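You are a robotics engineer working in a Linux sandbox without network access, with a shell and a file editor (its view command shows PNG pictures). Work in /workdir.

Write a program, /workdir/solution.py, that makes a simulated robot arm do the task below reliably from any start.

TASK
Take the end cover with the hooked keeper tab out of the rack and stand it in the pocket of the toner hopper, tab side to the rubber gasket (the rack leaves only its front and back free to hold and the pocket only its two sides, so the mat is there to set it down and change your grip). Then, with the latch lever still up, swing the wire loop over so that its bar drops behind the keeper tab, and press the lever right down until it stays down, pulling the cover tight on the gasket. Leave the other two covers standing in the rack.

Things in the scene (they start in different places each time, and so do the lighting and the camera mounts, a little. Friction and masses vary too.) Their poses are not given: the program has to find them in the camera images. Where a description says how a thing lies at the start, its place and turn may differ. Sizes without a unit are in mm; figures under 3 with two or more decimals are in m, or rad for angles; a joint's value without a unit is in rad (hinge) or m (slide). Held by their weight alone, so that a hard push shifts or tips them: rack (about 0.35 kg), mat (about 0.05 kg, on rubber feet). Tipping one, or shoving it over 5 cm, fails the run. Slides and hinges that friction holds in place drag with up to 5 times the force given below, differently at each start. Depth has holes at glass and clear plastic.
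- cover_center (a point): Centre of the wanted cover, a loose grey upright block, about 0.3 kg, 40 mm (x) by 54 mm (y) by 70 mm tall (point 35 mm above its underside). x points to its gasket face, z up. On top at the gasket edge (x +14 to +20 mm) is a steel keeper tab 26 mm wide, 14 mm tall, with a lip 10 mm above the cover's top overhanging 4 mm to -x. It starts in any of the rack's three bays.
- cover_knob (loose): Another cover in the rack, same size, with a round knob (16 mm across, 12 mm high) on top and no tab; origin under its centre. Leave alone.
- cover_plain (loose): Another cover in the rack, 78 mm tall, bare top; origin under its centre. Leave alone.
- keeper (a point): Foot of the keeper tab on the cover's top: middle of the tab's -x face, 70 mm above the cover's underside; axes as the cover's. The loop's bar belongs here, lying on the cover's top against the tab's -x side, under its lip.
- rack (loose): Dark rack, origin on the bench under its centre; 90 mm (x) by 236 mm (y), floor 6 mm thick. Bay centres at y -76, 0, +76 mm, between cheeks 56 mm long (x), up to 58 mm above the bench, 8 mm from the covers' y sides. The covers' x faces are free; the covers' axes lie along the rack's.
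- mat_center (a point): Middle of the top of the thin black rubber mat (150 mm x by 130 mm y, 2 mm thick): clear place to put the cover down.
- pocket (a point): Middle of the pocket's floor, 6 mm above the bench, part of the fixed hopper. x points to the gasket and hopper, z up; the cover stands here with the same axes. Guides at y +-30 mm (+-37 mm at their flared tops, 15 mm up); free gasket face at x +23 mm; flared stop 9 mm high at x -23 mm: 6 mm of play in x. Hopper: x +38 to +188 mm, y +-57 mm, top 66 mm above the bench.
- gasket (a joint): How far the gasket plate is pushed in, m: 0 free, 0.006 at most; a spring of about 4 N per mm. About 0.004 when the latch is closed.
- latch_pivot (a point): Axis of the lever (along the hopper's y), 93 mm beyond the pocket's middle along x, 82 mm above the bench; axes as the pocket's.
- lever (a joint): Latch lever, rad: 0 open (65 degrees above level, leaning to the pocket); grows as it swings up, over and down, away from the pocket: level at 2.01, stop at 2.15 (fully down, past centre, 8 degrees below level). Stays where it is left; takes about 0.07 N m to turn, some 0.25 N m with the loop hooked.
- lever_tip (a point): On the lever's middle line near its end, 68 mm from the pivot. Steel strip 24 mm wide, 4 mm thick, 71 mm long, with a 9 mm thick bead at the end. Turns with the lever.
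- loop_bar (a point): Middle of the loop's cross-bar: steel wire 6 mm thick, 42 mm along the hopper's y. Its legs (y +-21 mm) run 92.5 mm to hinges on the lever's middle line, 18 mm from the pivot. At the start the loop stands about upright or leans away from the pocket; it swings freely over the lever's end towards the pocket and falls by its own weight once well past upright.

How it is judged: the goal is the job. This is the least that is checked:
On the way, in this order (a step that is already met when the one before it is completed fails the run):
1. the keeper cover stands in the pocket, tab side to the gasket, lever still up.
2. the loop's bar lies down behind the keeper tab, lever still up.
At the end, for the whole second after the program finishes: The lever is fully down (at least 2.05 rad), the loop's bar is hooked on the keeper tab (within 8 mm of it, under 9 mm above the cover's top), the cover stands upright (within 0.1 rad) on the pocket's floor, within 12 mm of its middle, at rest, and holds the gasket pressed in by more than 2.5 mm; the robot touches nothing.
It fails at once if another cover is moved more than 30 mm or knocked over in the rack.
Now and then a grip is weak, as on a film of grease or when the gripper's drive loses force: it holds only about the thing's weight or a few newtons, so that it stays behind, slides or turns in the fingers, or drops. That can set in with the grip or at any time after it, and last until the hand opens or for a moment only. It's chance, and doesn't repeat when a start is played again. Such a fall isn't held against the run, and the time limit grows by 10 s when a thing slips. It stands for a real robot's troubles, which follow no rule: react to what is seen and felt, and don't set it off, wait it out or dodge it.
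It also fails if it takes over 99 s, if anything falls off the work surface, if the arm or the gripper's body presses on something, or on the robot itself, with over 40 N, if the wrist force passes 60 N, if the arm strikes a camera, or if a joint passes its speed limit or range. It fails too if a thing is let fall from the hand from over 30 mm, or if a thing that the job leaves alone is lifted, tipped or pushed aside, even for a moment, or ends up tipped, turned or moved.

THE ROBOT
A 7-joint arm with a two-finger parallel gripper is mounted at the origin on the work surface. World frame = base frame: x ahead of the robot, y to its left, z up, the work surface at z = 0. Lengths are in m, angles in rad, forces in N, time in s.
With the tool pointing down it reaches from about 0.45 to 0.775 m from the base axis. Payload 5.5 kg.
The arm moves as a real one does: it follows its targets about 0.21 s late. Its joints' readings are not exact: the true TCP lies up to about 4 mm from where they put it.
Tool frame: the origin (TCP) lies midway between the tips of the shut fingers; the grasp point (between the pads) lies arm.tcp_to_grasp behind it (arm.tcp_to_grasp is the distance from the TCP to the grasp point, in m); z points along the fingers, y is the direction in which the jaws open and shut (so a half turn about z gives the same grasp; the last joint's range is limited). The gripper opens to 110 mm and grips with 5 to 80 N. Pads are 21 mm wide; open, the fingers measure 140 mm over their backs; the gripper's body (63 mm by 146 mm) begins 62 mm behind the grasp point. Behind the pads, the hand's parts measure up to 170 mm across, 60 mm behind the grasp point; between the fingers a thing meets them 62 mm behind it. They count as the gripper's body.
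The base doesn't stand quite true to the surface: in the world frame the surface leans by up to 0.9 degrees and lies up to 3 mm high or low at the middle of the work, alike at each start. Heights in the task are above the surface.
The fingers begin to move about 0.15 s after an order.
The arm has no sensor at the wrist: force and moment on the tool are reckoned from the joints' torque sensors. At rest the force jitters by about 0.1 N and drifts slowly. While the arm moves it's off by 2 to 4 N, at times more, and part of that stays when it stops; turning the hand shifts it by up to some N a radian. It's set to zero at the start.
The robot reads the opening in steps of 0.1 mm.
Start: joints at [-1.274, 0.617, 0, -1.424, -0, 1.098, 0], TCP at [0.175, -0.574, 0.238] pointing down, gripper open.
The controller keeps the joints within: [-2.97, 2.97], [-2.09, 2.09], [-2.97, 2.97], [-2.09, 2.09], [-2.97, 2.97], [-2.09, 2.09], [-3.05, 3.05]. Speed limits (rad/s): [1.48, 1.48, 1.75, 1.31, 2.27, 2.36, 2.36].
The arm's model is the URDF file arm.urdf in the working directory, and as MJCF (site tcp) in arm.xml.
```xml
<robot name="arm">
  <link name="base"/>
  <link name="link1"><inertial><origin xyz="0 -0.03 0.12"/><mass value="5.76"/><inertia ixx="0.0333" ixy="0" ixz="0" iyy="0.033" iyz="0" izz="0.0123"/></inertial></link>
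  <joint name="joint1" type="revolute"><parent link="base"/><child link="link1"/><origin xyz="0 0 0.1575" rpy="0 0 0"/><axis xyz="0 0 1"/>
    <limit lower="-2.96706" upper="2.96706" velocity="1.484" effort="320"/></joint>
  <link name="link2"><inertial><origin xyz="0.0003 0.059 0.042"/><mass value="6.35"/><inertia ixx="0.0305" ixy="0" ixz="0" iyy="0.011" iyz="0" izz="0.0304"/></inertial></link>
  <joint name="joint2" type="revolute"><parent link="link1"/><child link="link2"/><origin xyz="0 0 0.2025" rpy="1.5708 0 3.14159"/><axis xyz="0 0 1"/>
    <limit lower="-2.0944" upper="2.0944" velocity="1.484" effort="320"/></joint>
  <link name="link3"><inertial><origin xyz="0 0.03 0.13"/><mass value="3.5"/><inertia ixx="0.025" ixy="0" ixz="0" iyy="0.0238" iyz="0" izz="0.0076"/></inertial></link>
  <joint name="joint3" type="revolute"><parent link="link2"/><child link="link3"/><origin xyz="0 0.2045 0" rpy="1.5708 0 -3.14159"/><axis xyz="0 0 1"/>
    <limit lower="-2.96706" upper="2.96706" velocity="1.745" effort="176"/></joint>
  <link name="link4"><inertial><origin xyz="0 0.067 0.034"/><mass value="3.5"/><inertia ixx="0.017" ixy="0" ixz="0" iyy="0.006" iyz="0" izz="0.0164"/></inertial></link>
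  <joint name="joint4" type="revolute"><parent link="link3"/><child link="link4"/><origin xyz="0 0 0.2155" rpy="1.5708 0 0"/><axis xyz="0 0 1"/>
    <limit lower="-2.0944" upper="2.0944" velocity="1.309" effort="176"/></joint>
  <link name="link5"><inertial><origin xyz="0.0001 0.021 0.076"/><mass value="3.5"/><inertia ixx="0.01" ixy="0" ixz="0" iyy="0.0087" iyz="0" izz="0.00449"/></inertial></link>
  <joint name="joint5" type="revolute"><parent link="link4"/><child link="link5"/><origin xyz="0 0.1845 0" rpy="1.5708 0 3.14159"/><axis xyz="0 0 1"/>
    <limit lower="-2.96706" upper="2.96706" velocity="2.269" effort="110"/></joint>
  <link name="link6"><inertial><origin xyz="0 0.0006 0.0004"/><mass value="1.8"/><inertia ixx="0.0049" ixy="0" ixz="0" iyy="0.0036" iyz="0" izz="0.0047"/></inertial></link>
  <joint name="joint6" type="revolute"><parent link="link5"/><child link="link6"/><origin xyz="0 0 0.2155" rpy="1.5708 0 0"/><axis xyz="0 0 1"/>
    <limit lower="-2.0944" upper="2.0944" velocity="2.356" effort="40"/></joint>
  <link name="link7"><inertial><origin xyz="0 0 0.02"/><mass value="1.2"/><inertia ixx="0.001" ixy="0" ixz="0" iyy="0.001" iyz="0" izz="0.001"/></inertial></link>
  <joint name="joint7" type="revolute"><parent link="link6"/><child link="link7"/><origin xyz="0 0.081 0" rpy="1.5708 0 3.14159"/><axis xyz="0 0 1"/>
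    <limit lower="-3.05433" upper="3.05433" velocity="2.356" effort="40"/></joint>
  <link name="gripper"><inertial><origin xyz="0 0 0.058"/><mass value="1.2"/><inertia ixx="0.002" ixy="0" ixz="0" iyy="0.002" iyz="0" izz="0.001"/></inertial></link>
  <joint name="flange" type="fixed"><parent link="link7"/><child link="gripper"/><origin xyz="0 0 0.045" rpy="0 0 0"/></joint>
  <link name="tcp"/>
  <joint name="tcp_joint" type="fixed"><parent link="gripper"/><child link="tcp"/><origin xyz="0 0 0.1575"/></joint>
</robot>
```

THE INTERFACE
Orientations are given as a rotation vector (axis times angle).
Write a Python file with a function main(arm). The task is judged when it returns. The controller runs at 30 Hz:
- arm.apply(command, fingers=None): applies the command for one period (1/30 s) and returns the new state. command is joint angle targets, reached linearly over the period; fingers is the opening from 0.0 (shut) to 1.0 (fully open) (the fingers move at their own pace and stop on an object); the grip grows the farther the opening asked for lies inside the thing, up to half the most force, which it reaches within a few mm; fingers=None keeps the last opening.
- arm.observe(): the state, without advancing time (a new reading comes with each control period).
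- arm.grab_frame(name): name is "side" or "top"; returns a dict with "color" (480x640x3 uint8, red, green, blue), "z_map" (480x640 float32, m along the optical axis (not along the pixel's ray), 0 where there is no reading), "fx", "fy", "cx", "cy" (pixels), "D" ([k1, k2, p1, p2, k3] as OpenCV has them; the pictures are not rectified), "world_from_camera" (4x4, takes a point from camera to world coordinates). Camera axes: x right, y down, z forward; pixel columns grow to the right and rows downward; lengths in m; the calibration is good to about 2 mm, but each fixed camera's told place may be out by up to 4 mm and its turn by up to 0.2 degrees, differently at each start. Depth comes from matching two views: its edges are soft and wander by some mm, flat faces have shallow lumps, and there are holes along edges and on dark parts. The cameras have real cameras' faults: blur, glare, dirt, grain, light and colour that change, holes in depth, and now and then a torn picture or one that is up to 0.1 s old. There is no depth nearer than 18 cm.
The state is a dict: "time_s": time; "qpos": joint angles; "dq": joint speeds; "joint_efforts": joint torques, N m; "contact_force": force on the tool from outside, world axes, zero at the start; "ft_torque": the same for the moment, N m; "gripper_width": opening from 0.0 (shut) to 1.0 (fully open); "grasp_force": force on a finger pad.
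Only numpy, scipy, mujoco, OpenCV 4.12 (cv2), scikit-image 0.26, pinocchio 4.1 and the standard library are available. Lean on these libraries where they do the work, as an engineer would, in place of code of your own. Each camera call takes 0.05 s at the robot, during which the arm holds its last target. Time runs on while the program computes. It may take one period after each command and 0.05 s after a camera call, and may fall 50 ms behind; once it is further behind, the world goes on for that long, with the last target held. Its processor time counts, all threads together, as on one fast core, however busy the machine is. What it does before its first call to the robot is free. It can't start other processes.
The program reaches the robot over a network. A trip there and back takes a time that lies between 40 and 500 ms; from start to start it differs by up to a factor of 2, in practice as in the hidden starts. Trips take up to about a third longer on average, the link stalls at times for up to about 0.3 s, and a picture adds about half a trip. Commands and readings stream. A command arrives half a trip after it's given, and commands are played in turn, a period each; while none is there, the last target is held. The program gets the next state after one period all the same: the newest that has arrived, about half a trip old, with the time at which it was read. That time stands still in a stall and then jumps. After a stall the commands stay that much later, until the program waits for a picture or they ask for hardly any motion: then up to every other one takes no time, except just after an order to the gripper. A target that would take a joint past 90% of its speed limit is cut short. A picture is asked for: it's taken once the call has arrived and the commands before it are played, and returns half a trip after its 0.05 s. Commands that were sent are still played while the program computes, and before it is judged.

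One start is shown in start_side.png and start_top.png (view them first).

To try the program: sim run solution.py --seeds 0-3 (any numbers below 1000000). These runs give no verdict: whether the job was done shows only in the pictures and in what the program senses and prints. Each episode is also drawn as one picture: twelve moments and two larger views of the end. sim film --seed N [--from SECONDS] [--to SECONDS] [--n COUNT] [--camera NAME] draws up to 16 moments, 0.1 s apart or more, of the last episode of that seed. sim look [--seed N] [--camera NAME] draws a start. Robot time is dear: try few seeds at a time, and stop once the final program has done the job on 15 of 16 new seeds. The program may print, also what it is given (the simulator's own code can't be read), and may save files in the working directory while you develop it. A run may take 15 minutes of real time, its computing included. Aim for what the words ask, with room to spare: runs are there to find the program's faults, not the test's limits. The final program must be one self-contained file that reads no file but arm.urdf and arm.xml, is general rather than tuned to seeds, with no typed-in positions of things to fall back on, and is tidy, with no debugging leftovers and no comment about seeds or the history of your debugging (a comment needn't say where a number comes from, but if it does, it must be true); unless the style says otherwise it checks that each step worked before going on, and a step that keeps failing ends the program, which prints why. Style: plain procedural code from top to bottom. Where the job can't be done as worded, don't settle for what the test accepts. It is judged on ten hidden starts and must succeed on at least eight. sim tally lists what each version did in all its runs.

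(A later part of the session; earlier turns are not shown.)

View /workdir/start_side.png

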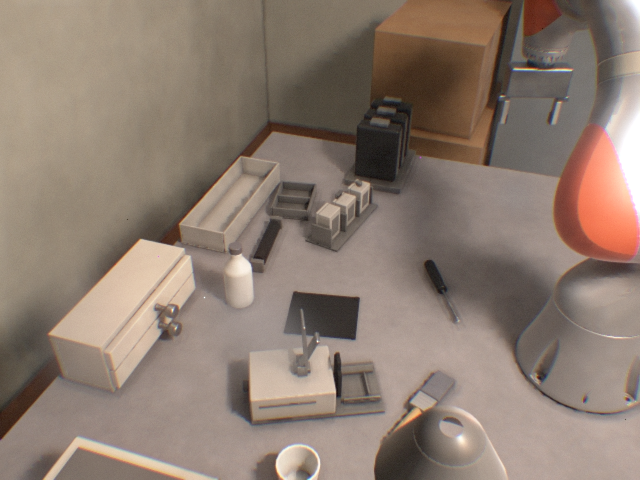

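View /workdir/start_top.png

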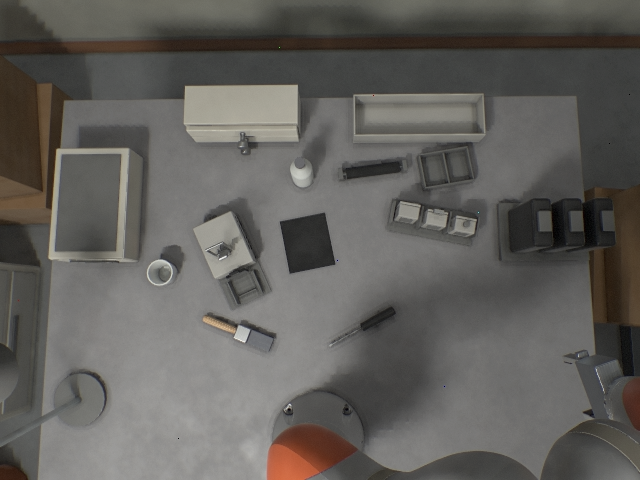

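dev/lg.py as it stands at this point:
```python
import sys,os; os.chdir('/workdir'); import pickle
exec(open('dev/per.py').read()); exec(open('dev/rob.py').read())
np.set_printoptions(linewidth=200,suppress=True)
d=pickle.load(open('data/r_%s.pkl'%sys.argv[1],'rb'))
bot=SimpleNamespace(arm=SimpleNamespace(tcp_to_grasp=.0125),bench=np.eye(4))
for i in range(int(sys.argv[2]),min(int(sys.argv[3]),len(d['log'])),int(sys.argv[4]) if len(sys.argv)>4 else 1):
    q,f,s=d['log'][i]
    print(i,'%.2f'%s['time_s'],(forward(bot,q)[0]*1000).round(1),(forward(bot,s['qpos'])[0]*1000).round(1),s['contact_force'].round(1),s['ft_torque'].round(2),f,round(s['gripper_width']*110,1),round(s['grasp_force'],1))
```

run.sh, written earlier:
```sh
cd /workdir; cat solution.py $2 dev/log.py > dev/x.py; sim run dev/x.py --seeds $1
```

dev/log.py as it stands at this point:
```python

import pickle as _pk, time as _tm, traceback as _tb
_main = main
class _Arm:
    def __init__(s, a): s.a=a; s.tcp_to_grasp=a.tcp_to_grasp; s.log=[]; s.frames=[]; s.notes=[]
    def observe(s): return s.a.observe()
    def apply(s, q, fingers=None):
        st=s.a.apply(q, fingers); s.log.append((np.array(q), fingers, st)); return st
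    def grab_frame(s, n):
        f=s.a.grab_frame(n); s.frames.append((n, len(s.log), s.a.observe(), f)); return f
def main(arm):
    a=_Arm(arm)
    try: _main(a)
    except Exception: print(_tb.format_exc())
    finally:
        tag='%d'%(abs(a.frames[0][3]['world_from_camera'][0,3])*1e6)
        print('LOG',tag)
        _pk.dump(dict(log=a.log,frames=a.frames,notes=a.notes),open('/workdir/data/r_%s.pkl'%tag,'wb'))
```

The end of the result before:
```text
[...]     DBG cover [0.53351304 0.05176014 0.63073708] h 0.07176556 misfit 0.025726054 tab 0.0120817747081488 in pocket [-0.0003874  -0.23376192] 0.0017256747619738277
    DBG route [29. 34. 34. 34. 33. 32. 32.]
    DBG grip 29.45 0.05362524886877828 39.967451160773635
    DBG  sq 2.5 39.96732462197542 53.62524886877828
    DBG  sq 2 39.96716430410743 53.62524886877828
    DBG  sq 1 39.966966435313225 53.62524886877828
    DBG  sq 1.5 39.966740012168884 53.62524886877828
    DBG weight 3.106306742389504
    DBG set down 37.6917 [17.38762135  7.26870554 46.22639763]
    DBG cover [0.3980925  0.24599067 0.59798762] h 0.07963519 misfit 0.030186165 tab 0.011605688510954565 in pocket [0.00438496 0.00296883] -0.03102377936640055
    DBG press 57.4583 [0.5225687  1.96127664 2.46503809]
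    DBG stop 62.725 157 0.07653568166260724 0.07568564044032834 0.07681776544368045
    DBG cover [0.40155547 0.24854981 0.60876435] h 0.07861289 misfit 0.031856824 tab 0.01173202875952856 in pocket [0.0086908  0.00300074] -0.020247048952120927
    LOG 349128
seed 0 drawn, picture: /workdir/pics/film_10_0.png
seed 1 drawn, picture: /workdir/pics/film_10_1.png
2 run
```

```bash
cd /workdir; ls -la data; python dev/lg.py 364172 210 275 1 | cut -c1-200 | awk '{print $1,$2,$(NF-2),$(NF-1),$NF}'
```

View /workdir/pics/film_10_1.png

```text
total 217020
drwxr-xr-x 2 agent agent     4096 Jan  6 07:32 .
drwxr-xr-x 5 agent agent     4096 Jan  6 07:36 ..
-rw-r--r-- 1 agent agent 67108864 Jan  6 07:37 r_349128.pkl
-rw-r--r-- 1 agent agent 26059292 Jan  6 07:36 r_364172.pkl
-rw-r--r-- 1 agent agent 21508057 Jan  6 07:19 s0.pkl
-rw-r--r-- 1 agent agent 21508057 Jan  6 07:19 s1.pkl
-rw-r--r-- 1 agent agent 21508057 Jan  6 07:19 s2.pkl
-rw-r--r-- 1 agent agent 21508057 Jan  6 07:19 s3.pkl
-rw-r--r-- 1 agent agent 21508057 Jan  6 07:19 s4.pkl
-rw-r--r-- 1 agent agent 21508057 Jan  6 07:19 s5.pkl
210 10.36 None 76.0 0.0
211 10.39 0.690909090909091 76.0 0.0
212 10.42 0.6708133971291868 76.0 0.0
213 10.46 0.6507177033492824 76.0 0.0
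214 10.48 0.6306220095693781 76.0 0.0
215 10.51 0.6105263157894737 76.0 0.0
216 10.54 0.5904306220095695 76.0 0.0
217 10.59 0.5703349282296653 76.0 0.0
218 10.62 0.5502392344497609 75.7 0.0
219 10.66 0.5301435406698566 74.3 0.0
220 10.68 0.5100478468899522 73.2 0.0
221 10.72 0.4899521531100479 70.6 0.0
222 10.76 0.46985645933014364 68.9 0.0
223 10.78 0.4497607655502393 67.3 0.0
224 10.82 0.429665071770335 65.2 0.0
225 10.85 0.40956937799043064 63.1 0.0
226 10.89 0.3894736842105264 60.5 0.0
227 10.93 0.3693779904306221 58.2 0.0
228 10.96 0.34928229665071775 56.1 0.0
229 10.97 0.3291866028708134 54.8 0.0
230 11.02 0.30909090909090914 52.1 0.0
231 11.06 None 49.4 0.0
232 11.09 None 47.3 0.0
233 11.12 None 45.4 0.0
234 11.14 None 43.7 0.4
235 11.18 None 41.0 0.3
236 11.22 None 39.7 40.0
237 11.26 None 39.7 40.0
238 11.28 None 39.7 40.0
239 11.32 None 39.7 40.0
240 11.36 None 39.7 40.0
241 11.39 None 39.7 40.0
242 11.43 None 39.7 40.0
243 11.46 None 39.7 40.0
244 11.48 None 39.7 40.0
245 11.51 None 39.7 40.0
246 11.56 0.3380057589469354 39.7 40.0
247 11.59 0.3380057589469354 39.7 40.0
248 11.62 0.3380057589469354 39.7 40.0
249 11.64 0.3380057589469354 39.7 40.0
250 11.68 0.3380057589469354 39.7 40.0
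251 11.72 0.3380057589469354 39.7 40.0
252 11.76 0.3380057589469354 39.7 40.0
253 11.78 0.3380057589469354 39.7 40.0
254 11.82 0.3380057589469354 39.7 40.0
255 11.84 0.3380057589469354 39.7 40.0
256 11.88 0.3380057589469354 39.7 40.0
257 11.93 0.3380057589469354 39.7 40.0
258 11.95 0.3380057589469354 39.7 40.0
259 11.99 0.3380057589469354 39.7 40.0
260 12.03 0.3380057589469354 39.7 40.0
261 12.06 0.34255121349239 39.7 40.0
262 12.09 0.34255121349239 39.7 40.0
263 12.12 0.34255121349239 39.7 40.0
264 12.16 0.34255121349239 39.7 40.0
265 12.18 0.34255121349239 39.7 40.0
266 12.22 0.34255121349239 39.7 40.0
267 12.25 0.34255121349239 39.7 40.0
268 12.29 0.34255121349239 39.7 40.0
269 12.32 0.34255121349239 39.7 40.0
270 12.35 0.34255121349239 39.7 40.0
271 12.39 0.34255121349239 39.7 40.0
272 12.43 0.34255121349239 39.7 40.0
273 12.46 0.34255121349239 39.7 40.0
274 12.49 0.34255121349239 39.7 40.0
```

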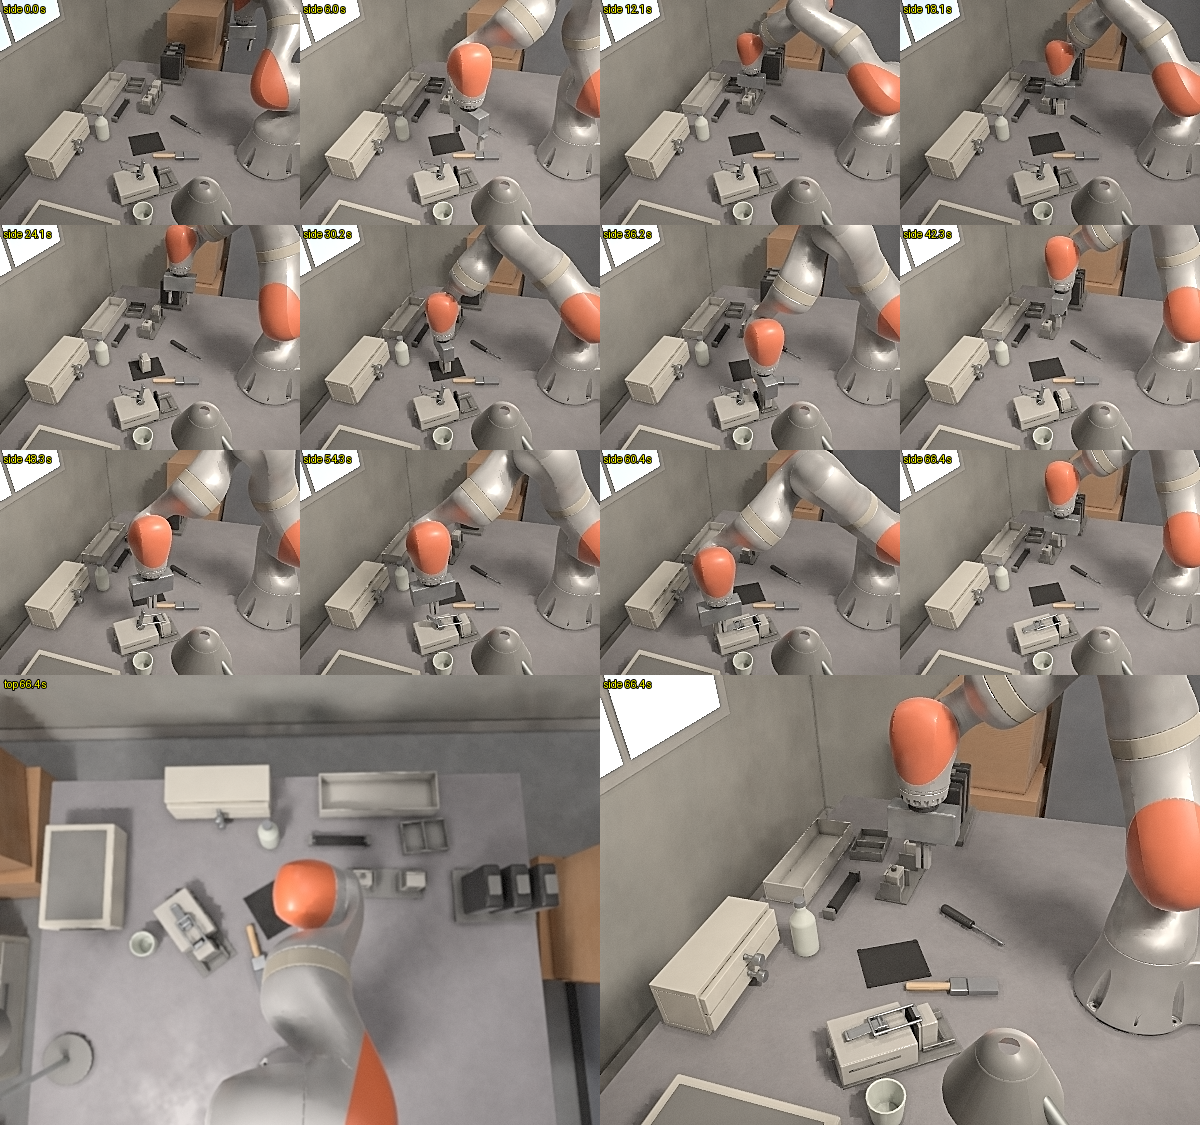

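```bash
cd /workdir; python - <<'E'
s=open('dev/log.py').read()
s=s.replace("s.frames.append((n, len(s.log), s.a.observe(), f))","s.frames.append((n, len(s.log), s.a.observe(), f))")
s=s.replace("""        _pk.dump(dict(log=a.log,frames=a.frames,notes=a.notes),open('/workdir/data/r_%s.pkl'%tag,'wb'))""",
"""        _pk.dump(dict(log=a.log,notes=a.notes,n=len(a.frames)),open('/workdir/data/r_%s.pkl'%tag,'wb'))
        for k in range(0,len(a.frames),24): _pk.dump(a.frames[k:k+24],open('/workdir/data/f_%s_%d.pkl'%(tag,k),'wb'))""")
open('dev/log.py','w').write(s)
E
cat > dev/e1.py <<'E'

def main(arm):
    state = arm.observe()
    bot = SimpleNamespace(arm=arm, state=state, q=np.array(state['qpos']))
    scene, cover = survey(bot)
    point, axes = forward(bot, bot.q)
    bot.pose = np.r_[point, hand_yaw(np.arctan2(axes[1, 0], axes[0, 0]), point, 2 * np.pi), 0]
    yaw = hand_yaw(cover.frame[2]+np.pi/2, cover.frame)
    travel(bot, cover.frame[:2], yaw, 0.6); move_z(bot, 0.048, 0.15); wait(bot, .4)
    for g in list(np.arange(46,40,-1.5))+list(np.arange(40.5,35.9,-.5))+list(np.arange(37,44,1.)):
        wait(bot, .5, g/110); print(g, round(bot.state['gripper_width']*110,2), round(bot.state['grasp_force'],1))
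    wait(bot,.6,.5)
    for g in (39,38.5,38):
        wait(bot,.8,g/110); print('jump',g, round(bot.state['gripper_width']*110,2), round(bot.state['grasp_force'],1))
        r=force_at_rest(bot); z=bot.pose[2]; move_z(bot,z-.002,.003); print(force_at_rest(bot)-r); wait(bot,.6,.5)
E
bash dev/run.sh 0 dev/e1.py
```

```text
seed 0: ran (20.44 s, 1.08 s of it while the program computed)
  peaks (forces smoothed over 0.04 s; joint_speed as a share of its limit): {'wrist_N': 51.68, 'joint_speed': 0.61}
  printed:
    DBG [0.5254199  0.16574947 0.20688867] [0.52506305 0.1665234  0.20895843] rack [ 0.575      -0.275       0.13962634] 0.022315934 cover [ 0.56217131 -0.19781853  0.09561474] mat [ 0.54       -0.035       0.13962634]
    46.0 46.14 0.0
    44.5 44.5 0.0
    43.0 42.96 0.0
    41.5 41.53 0.3
    40.5 40.5 0.4
    40.0 39.99 0.4
    39.5 39.78 12.5
    39.0 39.68 30.5
    38.5 39.68 40.0
    38.0 39.68 40.0
    37.5 39.68 40.0
    37.0 39.68 40.0
    36.5 39.68 40.0
    36.0 39.68 40.0
    37.0 39.68 40.0
    38.0 39.68 40.0
    39.0 39.68 30.5
    40.0 39.99 0.1
    41.0 41.01 0.0
    42.0 42.04 0.0
    43.0 42.96 0.0
    jump 39 39.68 30.5
    Traceback (most recent call last):
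      File "/workdir/dev/x.py", line 704, in main
        try: _main(a)
             ~~~~~^^^
      File "/workdir/dev/x.py", line 691, in main
        r=force_at_rest(bot); z=bot.pose[2]; move_z(bot,z-.002,.003); print(force_at_rest(bot)-r); wait(bot,.6,.5)
                                             ~~~~~~^^^^^^^^^^^^^^^^^
      File "/workdir/dev/x.py", line 431, in move_z
        move(bot, np.r_[bot.pose[:2], z, bot.pose[3:]], speed)
        ~~~~^^^^^^^^^^^^^^^^^^^^^^^^^^^^^^^^^^^^^^^^^^^^^^^^^^
      File "/workdir/dev/x.py", line 427, in move
        follow(bot, sweep(bot.pose, np.array(goal, float)), speed, fingers)
        ~~~~~~^^^^^^^^^^^^^^^^^^^^^^^^^^^^^^^^^^^^^^^^^^^^^^^^^^^^^^^^^^^^^
      File "/workdir/dev/x.py", line 423, in follow
        raise Trouble('the hand ran into something')
    program.Trouble: the hand ran into something
    
    LOG 364172
seed 0 drawn, picture: /workdir/pics/film_11_0.png
1 run
```

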